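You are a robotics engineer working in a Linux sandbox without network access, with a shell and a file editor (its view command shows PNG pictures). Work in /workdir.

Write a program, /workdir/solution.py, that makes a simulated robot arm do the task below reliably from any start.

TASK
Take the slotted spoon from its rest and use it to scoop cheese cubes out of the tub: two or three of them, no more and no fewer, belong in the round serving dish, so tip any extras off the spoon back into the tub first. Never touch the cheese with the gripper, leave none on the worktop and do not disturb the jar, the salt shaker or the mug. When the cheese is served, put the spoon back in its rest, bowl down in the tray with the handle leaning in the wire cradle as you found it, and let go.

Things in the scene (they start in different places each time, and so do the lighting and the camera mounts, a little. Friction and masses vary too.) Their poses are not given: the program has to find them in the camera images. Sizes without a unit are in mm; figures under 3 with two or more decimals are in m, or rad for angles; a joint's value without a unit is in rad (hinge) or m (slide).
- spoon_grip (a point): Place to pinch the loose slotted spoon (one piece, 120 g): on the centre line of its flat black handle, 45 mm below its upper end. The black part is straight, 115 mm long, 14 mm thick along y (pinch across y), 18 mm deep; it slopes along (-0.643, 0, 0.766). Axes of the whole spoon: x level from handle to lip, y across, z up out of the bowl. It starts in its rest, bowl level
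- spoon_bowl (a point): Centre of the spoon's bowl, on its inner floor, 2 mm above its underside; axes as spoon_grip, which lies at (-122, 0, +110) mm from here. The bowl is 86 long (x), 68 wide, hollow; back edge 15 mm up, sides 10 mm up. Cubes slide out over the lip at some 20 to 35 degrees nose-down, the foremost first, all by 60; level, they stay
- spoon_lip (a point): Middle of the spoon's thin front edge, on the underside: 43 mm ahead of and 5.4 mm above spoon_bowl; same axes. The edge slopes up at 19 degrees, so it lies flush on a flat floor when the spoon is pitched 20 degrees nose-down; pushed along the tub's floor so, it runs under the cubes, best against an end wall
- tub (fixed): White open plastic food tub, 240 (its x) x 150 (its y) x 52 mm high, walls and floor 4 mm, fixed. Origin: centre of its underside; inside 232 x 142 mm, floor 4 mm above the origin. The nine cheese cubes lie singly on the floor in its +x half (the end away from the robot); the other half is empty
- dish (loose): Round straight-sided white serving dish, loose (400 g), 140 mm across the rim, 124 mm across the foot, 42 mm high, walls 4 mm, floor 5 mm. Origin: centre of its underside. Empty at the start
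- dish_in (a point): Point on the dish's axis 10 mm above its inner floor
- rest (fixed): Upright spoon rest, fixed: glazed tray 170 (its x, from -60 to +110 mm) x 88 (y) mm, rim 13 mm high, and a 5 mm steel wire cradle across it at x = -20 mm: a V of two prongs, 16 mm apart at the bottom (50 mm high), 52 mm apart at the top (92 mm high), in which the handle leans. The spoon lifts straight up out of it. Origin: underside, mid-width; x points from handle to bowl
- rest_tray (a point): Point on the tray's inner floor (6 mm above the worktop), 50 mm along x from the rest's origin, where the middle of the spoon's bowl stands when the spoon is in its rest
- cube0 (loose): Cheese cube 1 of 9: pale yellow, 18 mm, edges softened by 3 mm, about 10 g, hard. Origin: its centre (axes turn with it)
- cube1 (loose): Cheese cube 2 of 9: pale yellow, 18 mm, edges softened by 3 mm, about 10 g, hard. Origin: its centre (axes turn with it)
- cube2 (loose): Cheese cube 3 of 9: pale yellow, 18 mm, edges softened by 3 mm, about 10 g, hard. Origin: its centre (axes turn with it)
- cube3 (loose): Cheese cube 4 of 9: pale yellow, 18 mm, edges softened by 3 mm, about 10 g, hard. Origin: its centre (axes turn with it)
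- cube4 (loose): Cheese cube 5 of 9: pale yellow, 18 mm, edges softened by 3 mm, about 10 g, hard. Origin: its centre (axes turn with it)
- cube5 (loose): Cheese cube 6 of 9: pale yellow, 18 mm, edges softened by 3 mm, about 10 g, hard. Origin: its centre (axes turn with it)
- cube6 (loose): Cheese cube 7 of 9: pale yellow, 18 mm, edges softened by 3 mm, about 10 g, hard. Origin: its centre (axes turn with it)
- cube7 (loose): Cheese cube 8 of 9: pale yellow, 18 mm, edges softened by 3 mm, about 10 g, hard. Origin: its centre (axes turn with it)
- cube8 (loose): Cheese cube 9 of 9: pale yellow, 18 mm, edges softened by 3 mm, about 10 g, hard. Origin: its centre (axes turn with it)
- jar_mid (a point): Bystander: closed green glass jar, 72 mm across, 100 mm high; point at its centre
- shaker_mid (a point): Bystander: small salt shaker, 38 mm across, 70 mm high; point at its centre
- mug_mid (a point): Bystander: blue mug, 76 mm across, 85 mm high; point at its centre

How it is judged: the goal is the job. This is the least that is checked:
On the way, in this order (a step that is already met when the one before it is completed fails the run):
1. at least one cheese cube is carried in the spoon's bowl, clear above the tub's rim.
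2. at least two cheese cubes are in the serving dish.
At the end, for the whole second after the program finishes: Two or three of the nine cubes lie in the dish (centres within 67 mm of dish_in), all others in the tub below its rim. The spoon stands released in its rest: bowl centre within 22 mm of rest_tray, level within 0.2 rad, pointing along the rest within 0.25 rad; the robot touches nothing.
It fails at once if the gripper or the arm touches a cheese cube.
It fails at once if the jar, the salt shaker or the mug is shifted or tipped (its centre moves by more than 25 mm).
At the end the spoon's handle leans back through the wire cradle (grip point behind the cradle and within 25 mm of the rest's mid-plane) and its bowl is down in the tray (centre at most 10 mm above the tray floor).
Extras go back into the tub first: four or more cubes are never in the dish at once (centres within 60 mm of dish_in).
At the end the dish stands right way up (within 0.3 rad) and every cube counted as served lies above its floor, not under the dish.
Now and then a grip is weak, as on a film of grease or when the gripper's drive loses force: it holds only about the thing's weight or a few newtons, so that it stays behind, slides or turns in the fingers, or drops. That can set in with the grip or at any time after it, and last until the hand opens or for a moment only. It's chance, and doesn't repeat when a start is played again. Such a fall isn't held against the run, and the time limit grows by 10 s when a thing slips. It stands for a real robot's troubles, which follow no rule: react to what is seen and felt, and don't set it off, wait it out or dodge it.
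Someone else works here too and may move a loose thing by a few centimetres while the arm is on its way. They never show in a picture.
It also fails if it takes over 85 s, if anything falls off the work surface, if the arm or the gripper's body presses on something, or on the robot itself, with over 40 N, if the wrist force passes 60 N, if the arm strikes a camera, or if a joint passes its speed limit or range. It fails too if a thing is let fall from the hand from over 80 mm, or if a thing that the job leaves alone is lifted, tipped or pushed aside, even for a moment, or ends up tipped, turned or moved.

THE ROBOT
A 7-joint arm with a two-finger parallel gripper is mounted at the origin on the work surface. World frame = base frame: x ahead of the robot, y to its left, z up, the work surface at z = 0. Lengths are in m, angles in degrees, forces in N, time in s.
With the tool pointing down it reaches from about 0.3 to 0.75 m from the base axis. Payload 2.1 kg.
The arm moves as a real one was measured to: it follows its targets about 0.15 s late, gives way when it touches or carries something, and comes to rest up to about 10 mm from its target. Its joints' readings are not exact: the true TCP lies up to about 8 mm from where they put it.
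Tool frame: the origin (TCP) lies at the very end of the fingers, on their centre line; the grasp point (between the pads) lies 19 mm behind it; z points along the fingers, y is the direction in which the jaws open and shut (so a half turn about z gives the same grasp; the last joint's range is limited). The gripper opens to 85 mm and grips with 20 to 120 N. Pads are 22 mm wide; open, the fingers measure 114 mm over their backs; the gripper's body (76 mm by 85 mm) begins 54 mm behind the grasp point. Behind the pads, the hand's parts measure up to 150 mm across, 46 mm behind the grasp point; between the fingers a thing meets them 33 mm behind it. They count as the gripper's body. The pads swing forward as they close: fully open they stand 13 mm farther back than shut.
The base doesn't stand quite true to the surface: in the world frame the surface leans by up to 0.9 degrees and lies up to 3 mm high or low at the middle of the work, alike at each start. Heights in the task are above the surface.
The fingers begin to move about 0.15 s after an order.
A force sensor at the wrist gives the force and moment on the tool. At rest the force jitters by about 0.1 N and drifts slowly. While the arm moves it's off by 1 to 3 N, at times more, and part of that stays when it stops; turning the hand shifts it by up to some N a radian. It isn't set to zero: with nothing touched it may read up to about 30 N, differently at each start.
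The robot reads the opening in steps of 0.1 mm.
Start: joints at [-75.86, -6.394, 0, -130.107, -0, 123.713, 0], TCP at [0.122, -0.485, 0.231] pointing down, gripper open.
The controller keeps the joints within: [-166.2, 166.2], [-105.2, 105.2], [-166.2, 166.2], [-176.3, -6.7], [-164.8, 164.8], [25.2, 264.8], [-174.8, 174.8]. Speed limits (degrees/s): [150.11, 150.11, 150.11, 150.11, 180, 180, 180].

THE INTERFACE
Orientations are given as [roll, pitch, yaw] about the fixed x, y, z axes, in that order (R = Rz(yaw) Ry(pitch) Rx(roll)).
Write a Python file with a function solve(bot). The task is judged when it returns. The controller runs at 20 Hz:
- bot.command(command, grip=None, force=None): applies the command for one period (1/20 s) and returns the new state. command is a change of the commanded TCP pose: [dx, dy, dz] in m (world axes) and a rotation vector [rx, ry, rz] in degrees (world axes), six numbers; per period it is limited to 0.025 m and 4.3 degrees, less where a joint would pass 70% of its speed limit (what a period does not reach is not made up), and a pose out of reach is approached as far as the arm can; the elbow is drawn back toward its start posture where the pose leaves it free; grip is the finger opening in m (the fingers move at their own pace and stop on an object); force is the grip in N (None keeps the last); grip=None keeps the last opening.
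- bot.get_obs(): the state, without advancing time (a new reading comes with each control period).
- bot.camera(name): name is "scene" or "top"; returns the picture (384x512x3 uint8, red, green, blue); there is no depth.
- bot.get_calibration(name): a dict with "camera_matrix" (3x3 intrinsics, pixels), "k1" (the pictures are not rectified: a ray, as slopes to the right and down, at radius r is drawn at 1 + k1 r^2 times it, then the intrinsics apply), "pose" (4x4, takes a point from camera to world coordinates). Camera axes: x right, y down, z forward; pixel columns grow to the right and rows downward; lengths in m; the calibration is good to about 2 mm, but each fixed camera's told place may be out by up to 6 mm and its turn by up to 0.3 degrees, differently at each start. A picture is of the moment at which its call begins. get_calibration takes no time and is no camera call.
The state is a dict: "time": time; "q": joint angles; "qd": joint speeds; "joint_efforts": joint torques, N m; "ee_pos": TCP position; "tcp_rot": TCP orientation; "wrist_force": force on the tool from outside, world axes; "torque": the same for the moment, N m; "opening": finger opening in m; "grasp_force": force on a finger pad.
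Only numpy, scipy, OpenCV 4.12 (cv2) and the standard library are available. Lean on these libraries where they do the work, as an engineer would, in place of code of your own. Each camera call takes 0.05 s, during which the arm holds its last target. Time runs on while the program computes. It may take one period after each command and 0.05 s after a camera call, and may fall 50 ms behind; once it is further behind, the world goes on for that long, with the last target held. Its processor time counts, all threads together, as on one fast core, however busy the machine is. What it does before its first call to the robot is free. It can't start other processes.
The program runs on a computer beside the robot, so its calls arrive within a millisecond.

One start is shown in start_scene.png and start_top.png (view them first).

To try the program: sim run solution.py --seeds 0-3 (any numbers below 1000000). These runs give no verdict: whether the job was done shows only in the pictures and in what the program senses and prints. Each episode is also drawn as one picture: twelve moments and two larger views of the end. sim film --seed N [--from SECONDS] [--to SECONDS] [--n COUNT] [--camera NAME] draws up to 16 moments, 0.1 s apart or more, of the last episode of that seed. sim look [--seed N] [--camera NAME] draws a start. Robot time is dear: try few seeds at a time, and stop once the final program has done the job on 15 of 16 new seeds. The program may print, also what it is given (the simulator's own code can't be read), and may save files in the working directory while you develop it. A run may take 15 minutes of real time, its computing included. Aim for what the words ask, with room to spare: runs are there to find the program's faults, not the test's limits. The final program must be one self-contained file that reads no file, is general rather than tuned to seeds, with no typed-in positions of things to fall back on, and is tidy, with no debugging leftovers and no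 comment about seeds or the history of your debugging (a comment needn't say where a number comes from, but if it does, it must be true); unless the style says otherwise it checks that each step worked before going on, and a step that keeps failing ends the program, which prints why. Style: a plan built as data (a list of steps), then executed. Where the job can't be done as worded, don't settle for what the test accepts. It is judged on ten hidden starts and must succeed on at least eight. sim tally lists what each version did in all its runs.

```bash
cd /workdir; ls -la; sim --help; nproc; python3 -V
```

View /workdir/start_scene.png

View /workdir/start_top.png

```text
total 484
drwxr-xr-x  3 agent agent   4096 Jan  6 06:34 .
drwxr-xr-x 23 root  root    4096 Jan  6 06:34 ..
drwxr-xr-x  2 agent agent   4096 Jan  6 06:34 pics
-rw-r--r--  1 agent agent 234705 Jan  1  1970 start_scene.png
-rw-r--r--  1 agent agent 243841 Jan  1  1970 start_top.png
usage: sim [-h] {run,look,film,tally} ...

positional arguments:
  {run,look,film,tally}

options:
  -h, --help            show this help message and exit
4
Python 3.13.15
```

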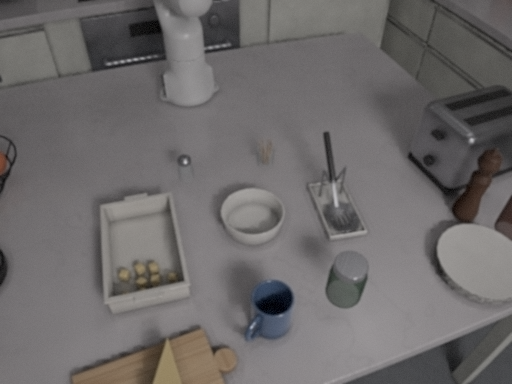

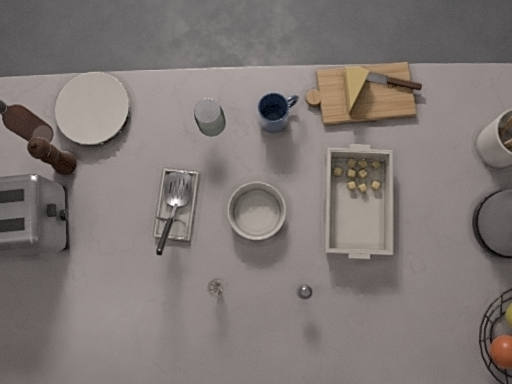

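```bash
cd /workdir; for c in run look film tally; do sim $c --help; done; for s in 1 2 3; do sim look --seed $s --camera top; done; ls pics; python3 -c "import matplotlib, PIL"
```

```text
usage: sim run [-h] [--seeds SEEDS] [--film] program

positional arguments:
  program

options:
  -h, --help     show this help message and exit
  --seeds SEEDS
  --film
usage: sim look [-h] [--seed SEED] [--camera CAMERA]

options:
  -h, --help       show this help message and exit
  --seed SEED
  --camera CAMERA
usage: sim film [-h] [--seed SEED] [--from START] [--to STOP] [--n N]
                [--camera CAMERA]

options:
  -h, --help       show this help message and exit
  --seed SEED
  --from START
  --to STOP
  --n N
  --camera CAMERA
usage: sim tally [-h] [program]

positional arguments:
  program

options:
  -h, --help  show this help message and exit
picture: /workdir/pics/look_1.png
picture: /workdir/pics/look_2.png
picture: /workdir/pics/look_3.png
look_1.png
look_2.png
look_3.png
Traceback (most recent call last):
  File "<string>", line 1, in <module>
    import matplotlib, PIL
ModuleNotFoundError: No module named 'matplotlib'
```

```bash
cd /workdir; mkdir -p data; cat > cap.py <<'E'
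import numpy as np, pickle, glob
def solve(bot):
    d={'obs':bot.get_obs()}
    for c in ('top','scene'):
        d[c]=[bot.camera(c) for _ in range(4)]
        d[c+'_cal']=bot.get_calibration(c)
    n=len(glob.glob('data/s*.pkl'))
    pickle.dump(d,open(f'data/s{n}.pkl','wb'))
    if n<2: print(d['obs'],d['top_cal'],d['scene_cal'])
E
for s in 0 1 2 3 4 5 6 7; do sim run cap.py --seeds $s; done; ls data pics
```

```text
seed 0: ran (1.7 s)
  peaks (forces smoothed over 0.04 s; joint_speed as a share of its limit): {'wrist_N': 0.06, 'joint_speed': 0.0}
  printed:
    {'time': 0.0, 'q': array([-7.58610068e+01, -6.43869756e+00,  2.72875103e-03, -1.30163062e+02,
           -4.99815240e-06,  1.23703011e+02,  2.65200003e-03]), 'qd': array([-0.09500962, -0.03651301, -0.08522104,  0.02436096,  0.04527861,
            0.15501275, -0.00546909]), 'joint_efforts': array([-1.03017715e-01, -2.70903568e+01, -1.80821500e-01,  2.28030447e+01,
            6.52889645e-01,  2.39706786e+00, -1.20263584e-02]), 'ee_pos': array([ 0.12206766, -0.48448124,  0.23124623]), 'tcp_rot': array([ 1.79999689e+02,  2.13536903e-02, -7.58609446e+01]), 'wrist_force': array([  3.76388222,   7.31843508, -12.26375294]), 'torque': array([ 0.24295607, -0.00803198,  0.06773501]), 'grasp_force': 0.0, 'opening': 0.085386} {'camera_matrix': array([[512.98290901,   0.        , 255.22098323],
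           [  0.        , 512.98290901, 191.16803367],
           [  0.        ,   0.        ,   1.        ]]), 'k1': -0.1131754102867029, 'pose': array([[-0.00735066, -0.98178573,  0.18984926,  0.37510833],
           [-0.99986903,  0.00447875, -0.01555192,  0.01693695],
           [ 0.01441837, -0.18993871, -0.98169007,  1.2173449 ],
           [ 0.        ,  0.        ,  0.        ,  1.        ]])} {'camera_matrix': array([[428.37089593,   0.        , 261.35401595],
           [  0.        , 428.37089593, 194.70670184],
           [  0.        ,   0.        ,   1.        ]]), 'k1': -0.10612672442312228, 'pose': array([[ 0.3190168 ,  0.70224899, -0.63645475,  1.15179269],
           [ 0.94773344, -0.2402317 ,  0.20997632, -0.17491088],
           [-0.00544095, -0.67017542, -0.7421828 ,  0.75790094],
           [ 0.        ,  0.        ,  0.        ,  1.        ]])}
1 run
seed 1: ran (1.7 s)
  peaks (forces smoothed over 0.04 s; joint_speed as a share of its limit): {'wrist_N': 0.06, 'joint_speed': 0.0}
  printed:
    {'time': 0.0, 'q': array([-7.58593070e+01, -6.43713975e+00,  3.58192530e-04, -1.30164754e+02,
            4.75181823e-04,  1.23707507e+02, -7.07830343e-04]), 'qd': array([-0.08111071, -0.00121475,  0.09611728,  0.10658625,  0.05720953,
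            0.08286654,  0.02176141]), 'joint_efforts': array([-1.00561936e-01, -2.70720834e+01, -1.72036842e-01,  2.28247970e+01,
            6.69167299e-01,  2.40408610e+00, -1.23124697e-02]), 'ee_pos': array([ 0.12206571, -0.48448863,  0.23122617]), 'tcp_rot': array([-1.79999645e+02,  2.01073613e-02, -7.58585070e+01]), 'wrist_force': array([ 1.11311328, -6.91680617, -3.16075375]), 'torque': array([ 0.01911878, -0.01593932,  0.02415638]), 'grasp_force': 0.0, 'opening': 0.085386} {'camera_matrix': array([[512.98290901,   0.        , 255.22098323],
           [  0.        , 512.98290901, 191.16803367],
           [  0.        ,   0.        ,   1.        ]]), 'k1': -0.1131754102867029, 'pose': array([[-0.01983227, -0.9799955 ,  0.19802904,  0.35745931],
           [-0.99977135,  0.01785466, -0.0117672 ,  0.02777634],
           [ 0.00799607, -0.19821713, -0.98012552,  1.23814773],
           [ 0.        ,  0.        ,  0.        ,  1.        ]])} {'camera_matrix': array([[428.37089593,   0.        , 261.35401595],
           [  0.        , 428.37089593, 194.70670184],
           [  0.        ,   0.        ,   1.        ]]), 'k1': -0.10612672442312228, 'pose': array([[ 0.35925375,  0.67001304, -0.64963011,  1.15484728],
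           [ 0.93323833, -0.25920879,  0.24875094, -0.19681196],
           [-0.00172346, -0.69562442, -0.71840357,  0.71982244],
           [ 0.        ,  0.        ,  0.        ,  1.        ]])}
1 run
seed 2: ran (1.7 s)
  peaks (forces smoothed over 0.04 s; joint_speed as a share of its limit): {'wrist_N': 0.06, 'joint_speed': 0.0}
1 run
seed 3: ran (1.7 s)
  peaks (forces smoothed over 0.04 s; joint_speed as a share of its limit): {'wrist_N': 0.06, 'joint_speed': 0.0}
1 run
seed 4: ran (1.7 s)
  peaks (forces smoothed over 0.04 s; joint_speed as a share of its limit): {'wrist_N': 0.06, 'joint_speed': 0.0}
1 run
seed 5: ran (1.7 s)
  peaks (forces smoothed over 0.04 s; joint_speed as a share of its limit): {'wrist_N': 0.06, 'joint_speed': 0.0}
1 run
seed 6: ran (1.7 s)
  peaks (forces smoothed over 0.04 s; joint_speed as a share of its limit): {'wrist_N': 0.06, 'joint_speed': 0.0}
1 run
seed 7: ran (1.7 s)
  peaks (forces smoothed over 0.04 s; joint_speed as a share of its limit): {'wrist_N': 0.06, 'joint_speed': 0.0}
1 run
data:
s0.pkl
s1.pkl
s2.pkl
s3.pkl
s4.pkl
s5.pkl
s6.pkl
s7.pkl

pics:
look_1.png
look_2.png
look_3.png
```

```bash
cd /workdir; cat > v.py <<'E'
import pickle,cv2,numpy as np
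D=[pickle.load(open(f'data/s{i}.pkl','rb')) for i in range(8)]
for c in ('top','scene'):
    im=[d[c][0][:,:,::-1] for d in D]
    cv2.imwrite(f'pics/all_{c}.png',np.vstack([np.hstack(im[i:i+3]) for i in (0,3)]+[np.hstack(im[6:8]+[im[0]*0])]))
d=D[0]
print(np.std(np.array(d['top'],float),0).mean())
cv2.imwrite('pics/z.png',cv2.resize(np.mean(d['top'],0).astype(np.uint8)[80:320,120:420,::-1],None,fx=5,fy=5,interpolation=cv2.INTER_CUBIC))
cv2.imwrite('pics/z2.png',cv2.resize(np.mean(d['scene'],0).astype(np.uint8)[110:350,80:400,::-1],None,fx=5,fy=5,interpolation=cv2.INTER_CUBIC))
E
python3 v.py
```

View /workdir/pics/all_top.png

View /workdir/pics/all_scene.png

View /workdir/pics/z.png

View /workdir/pics/z2.png

```text
1.411795446967247
```

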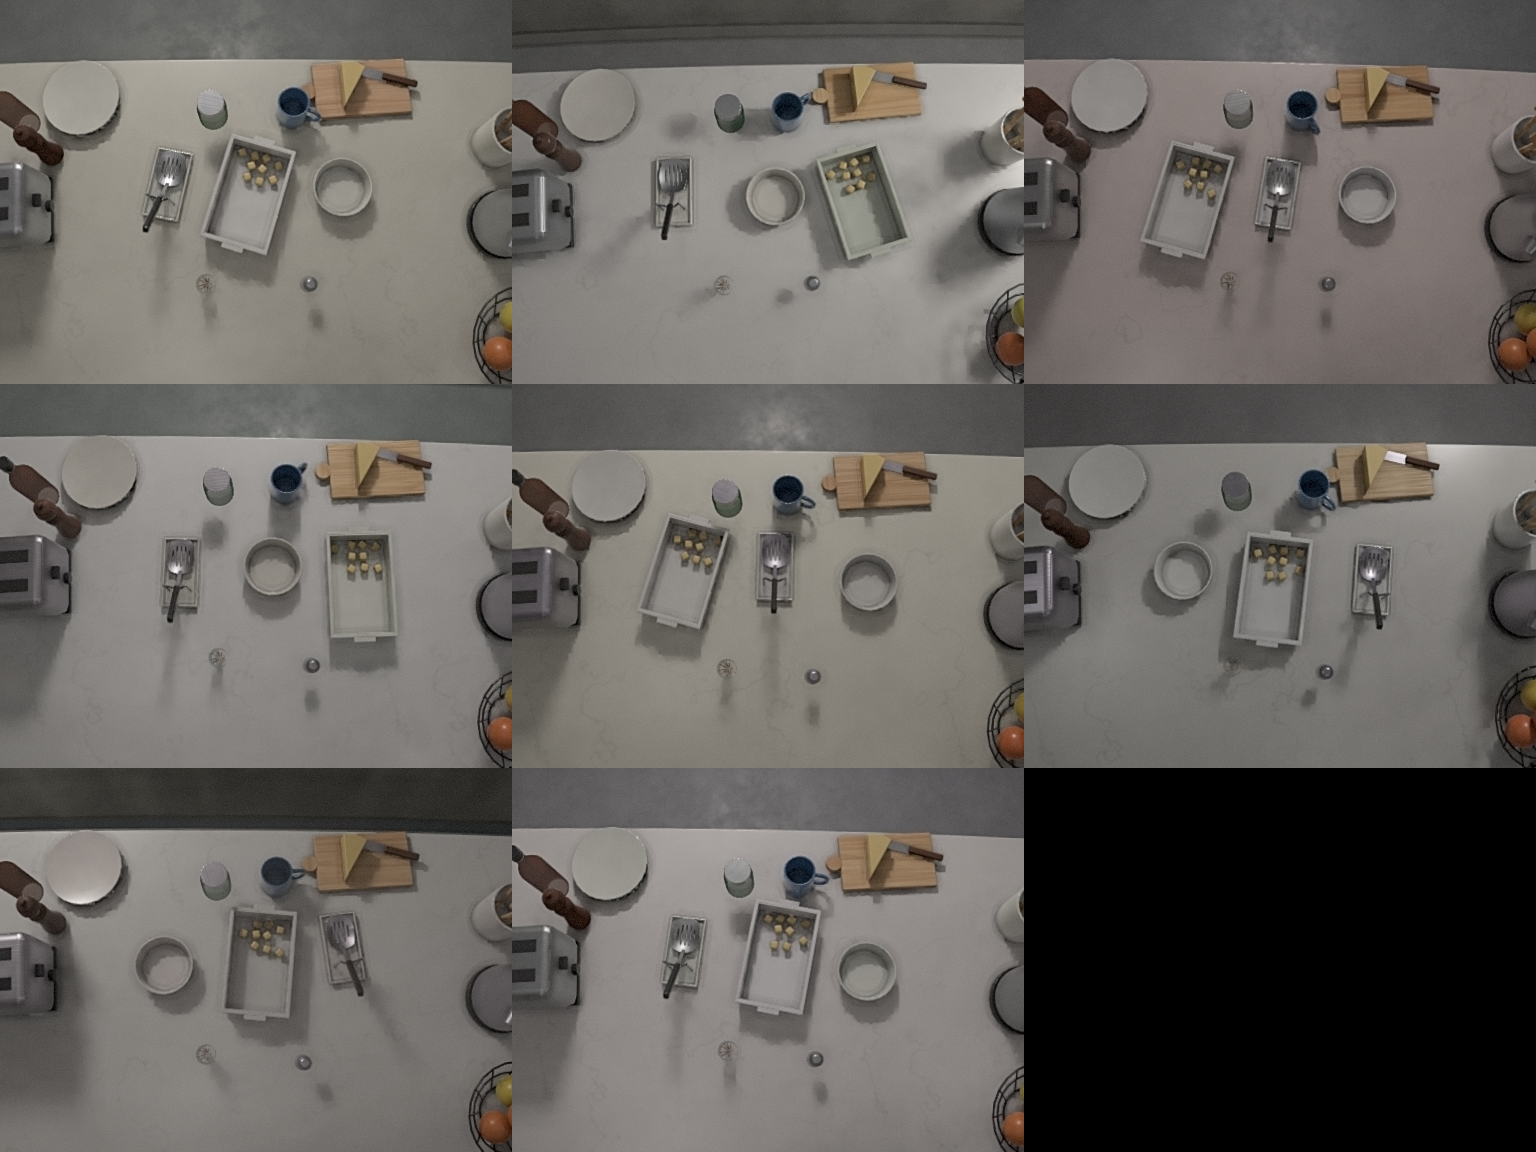

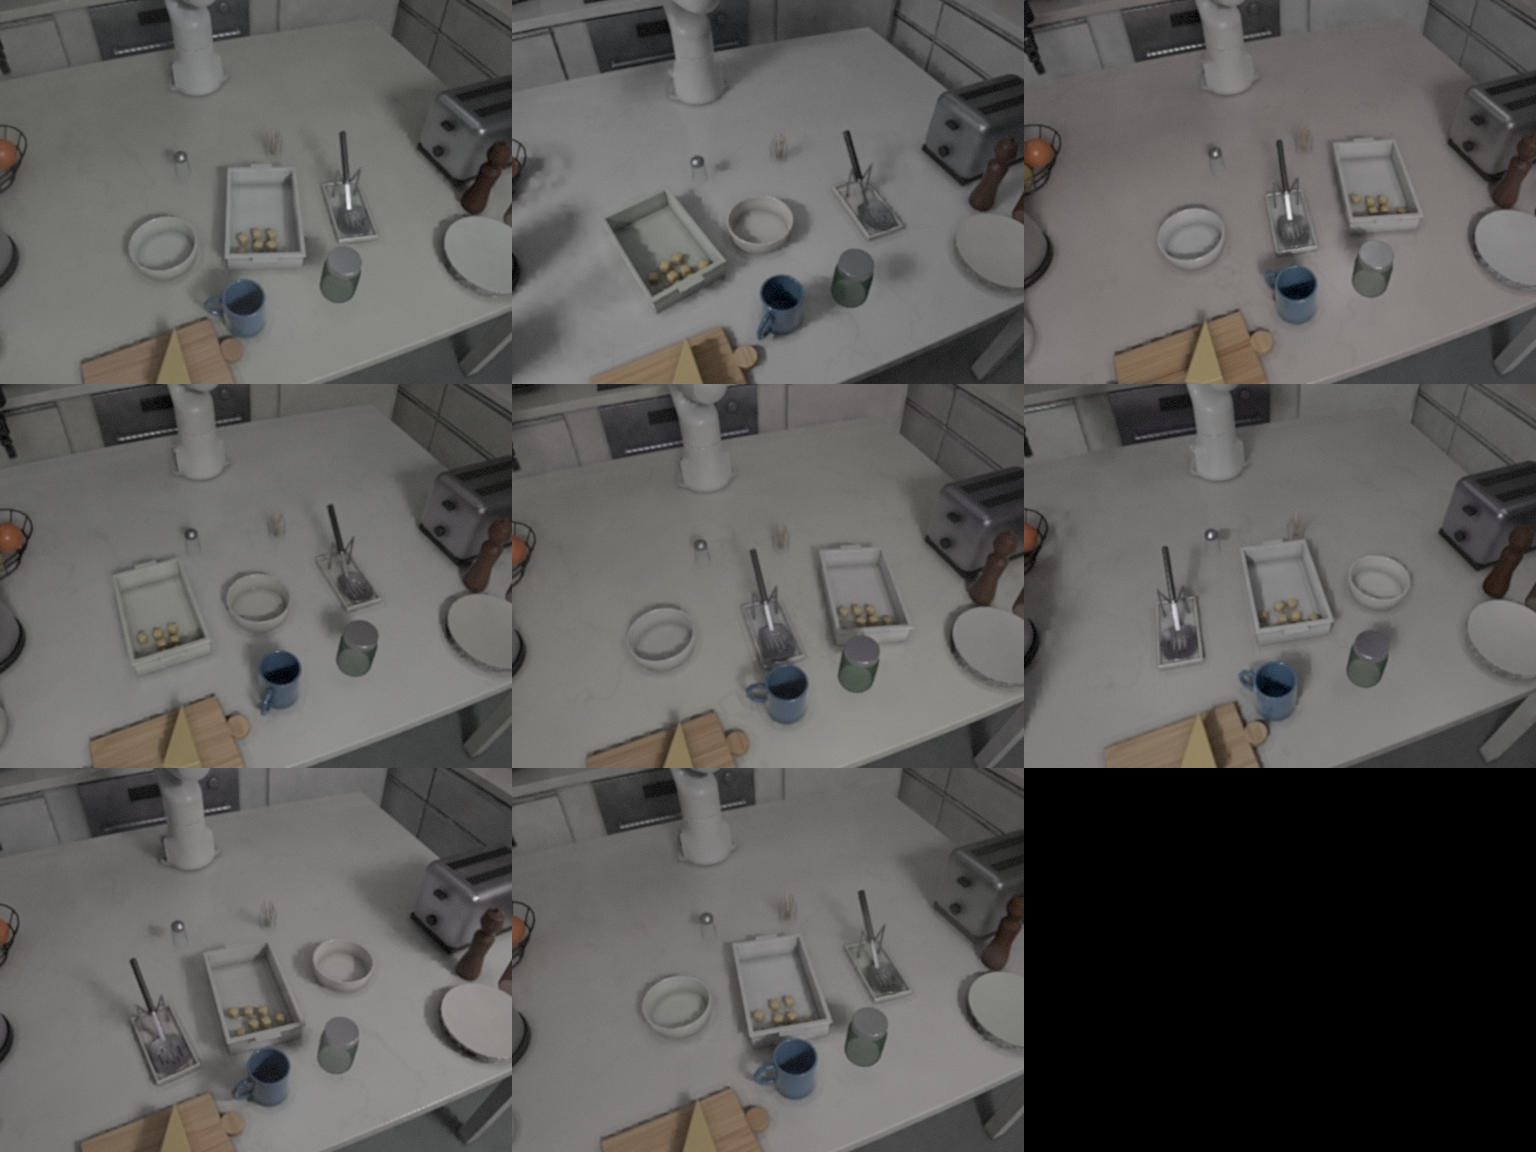

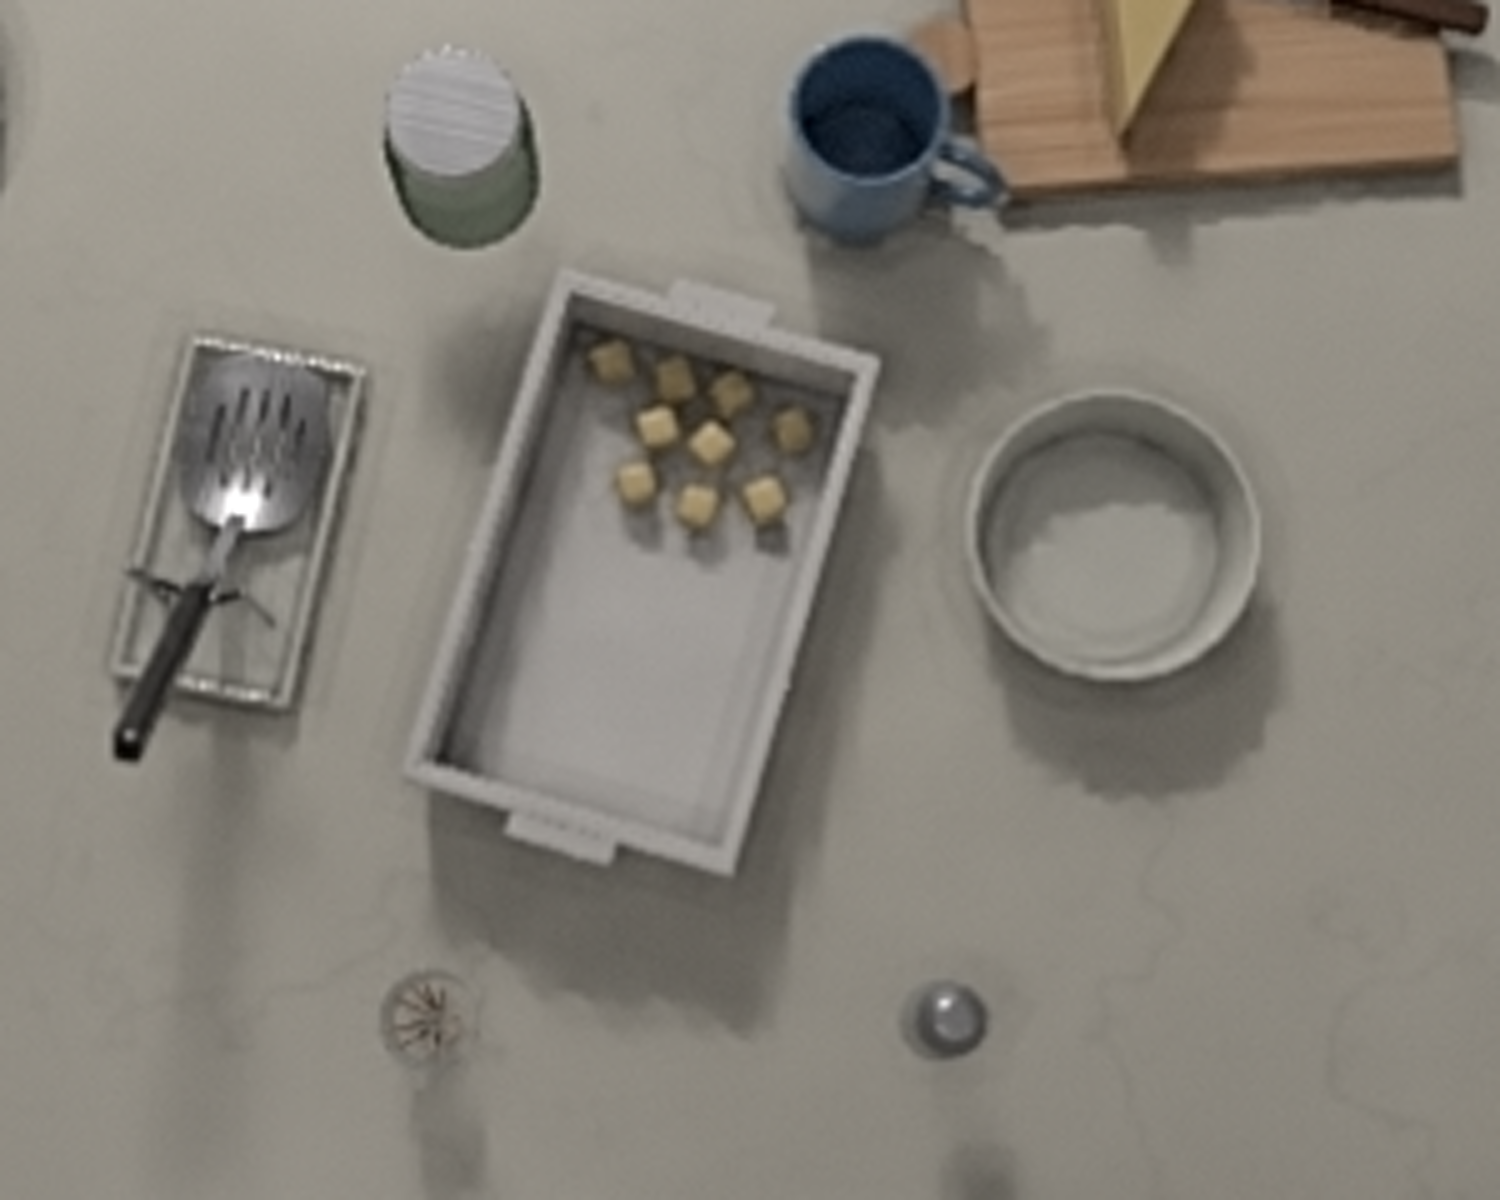

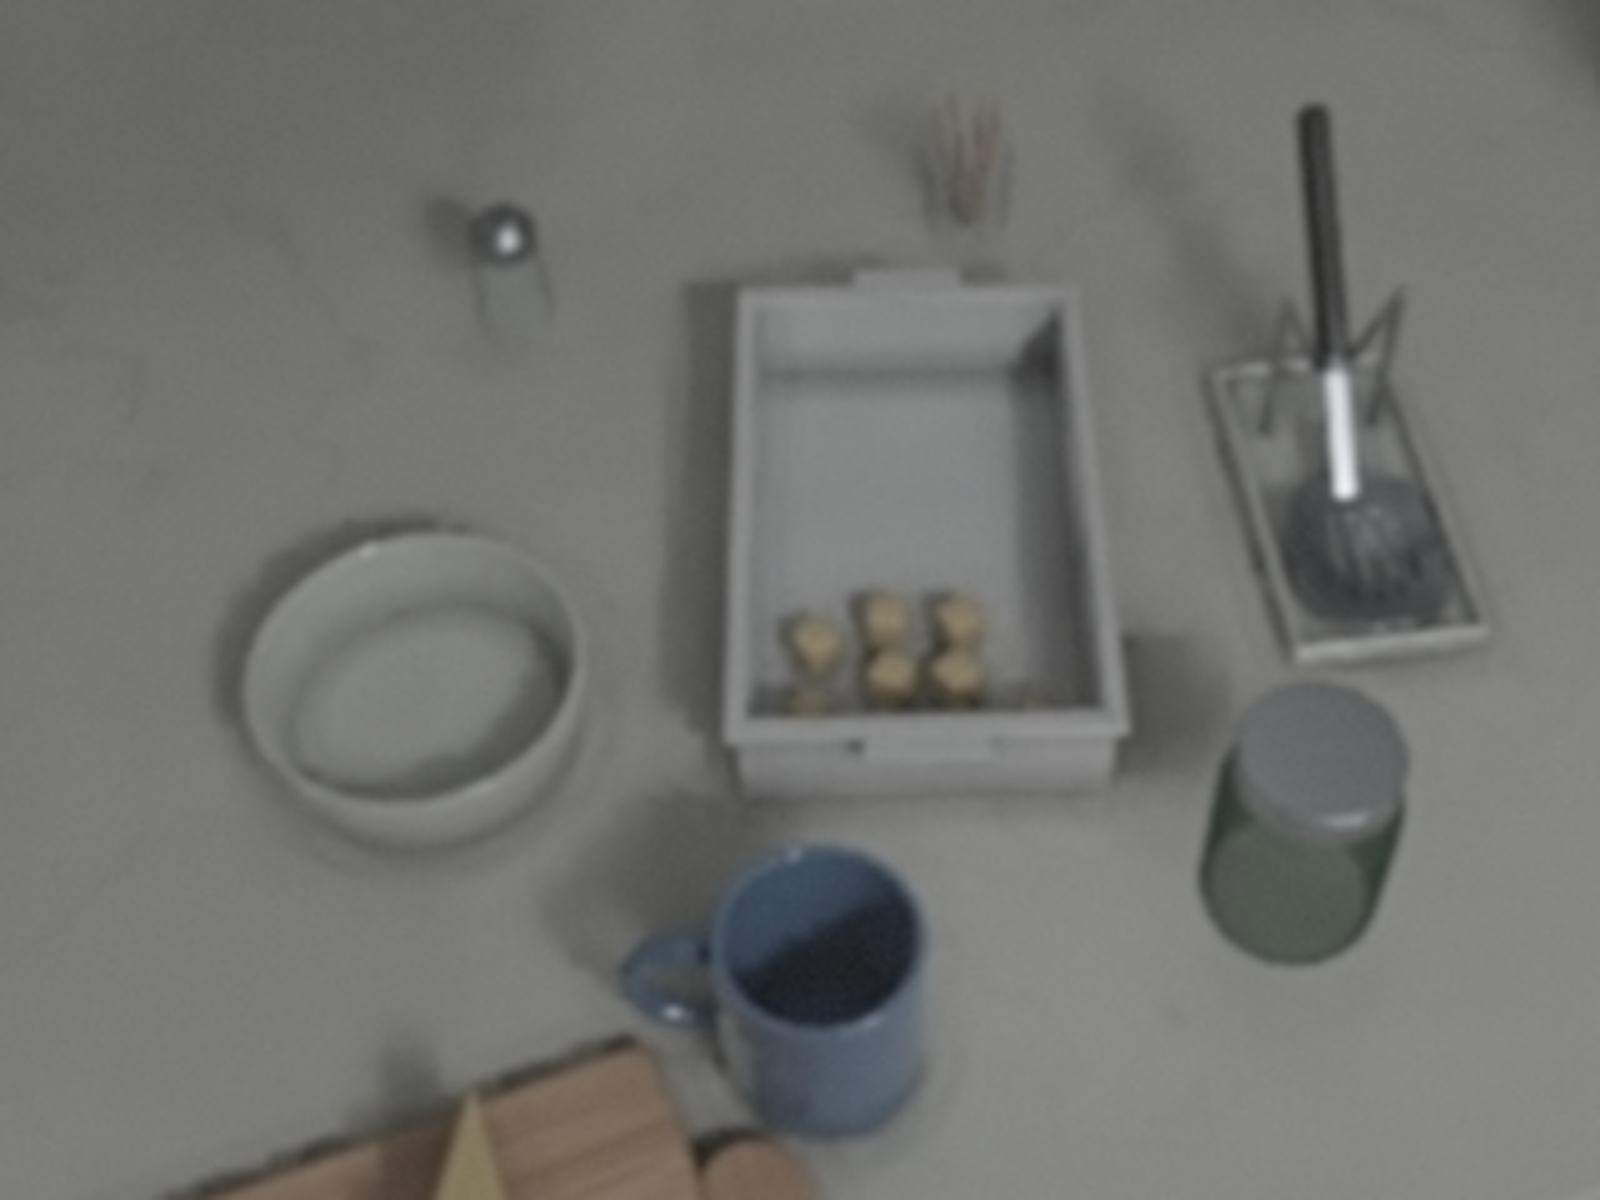

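```bash
cd /workdir; cat > v2.py <<'E'
import pickle,cv2,numpy as np
D=[pickle.load(open(f'data/s{i}.pkl','rb')) for i in range(8)]
def proj(cal,P):
    T=cal['pose'];K=cal['camera_matrix']
    c=(P-T[:3,3])@T[:3,:3]; s=c[...,:2]/c[...,2:]
    s=s*(1+cal['k1']*(s**2).sum(-1,keepdims=True))
    return s*[K[0,0],K[1,1]]+K[:2,2]
def rect(d,c,z):
    X,Y=np.meshgrid(np.arange(.76,.32,-.001),np.arange(.42,-.42,-.001),indexing='ij')
    uv=proj(d[c+'_cal'],np.stack([X,Y,X*0+z],-1)).astype(np.float32)
    im=cv2.remap(np.mean(d[c],0).astype(np.float32),uv[...,0],uv[...,1],cv2.INTER_CUBIC)[:,:,::-1]*1.4
    im[10::50,20::50]=(0,0,255)
    return im
cv2.imwrite('pics/z.png',np.vstack([np.hstack([rect(D[i],c,.052) for c in('top','scene')]) for i in (0,1,5)]))
E
python3 v2.py
```

View /workdir/pics/z.png

```text
[ WARN:0@0.217] global loadsave.cpp:1063 imwrite_ Unsupported depth image for selected encoder is fallbacked to CV_8U.
```

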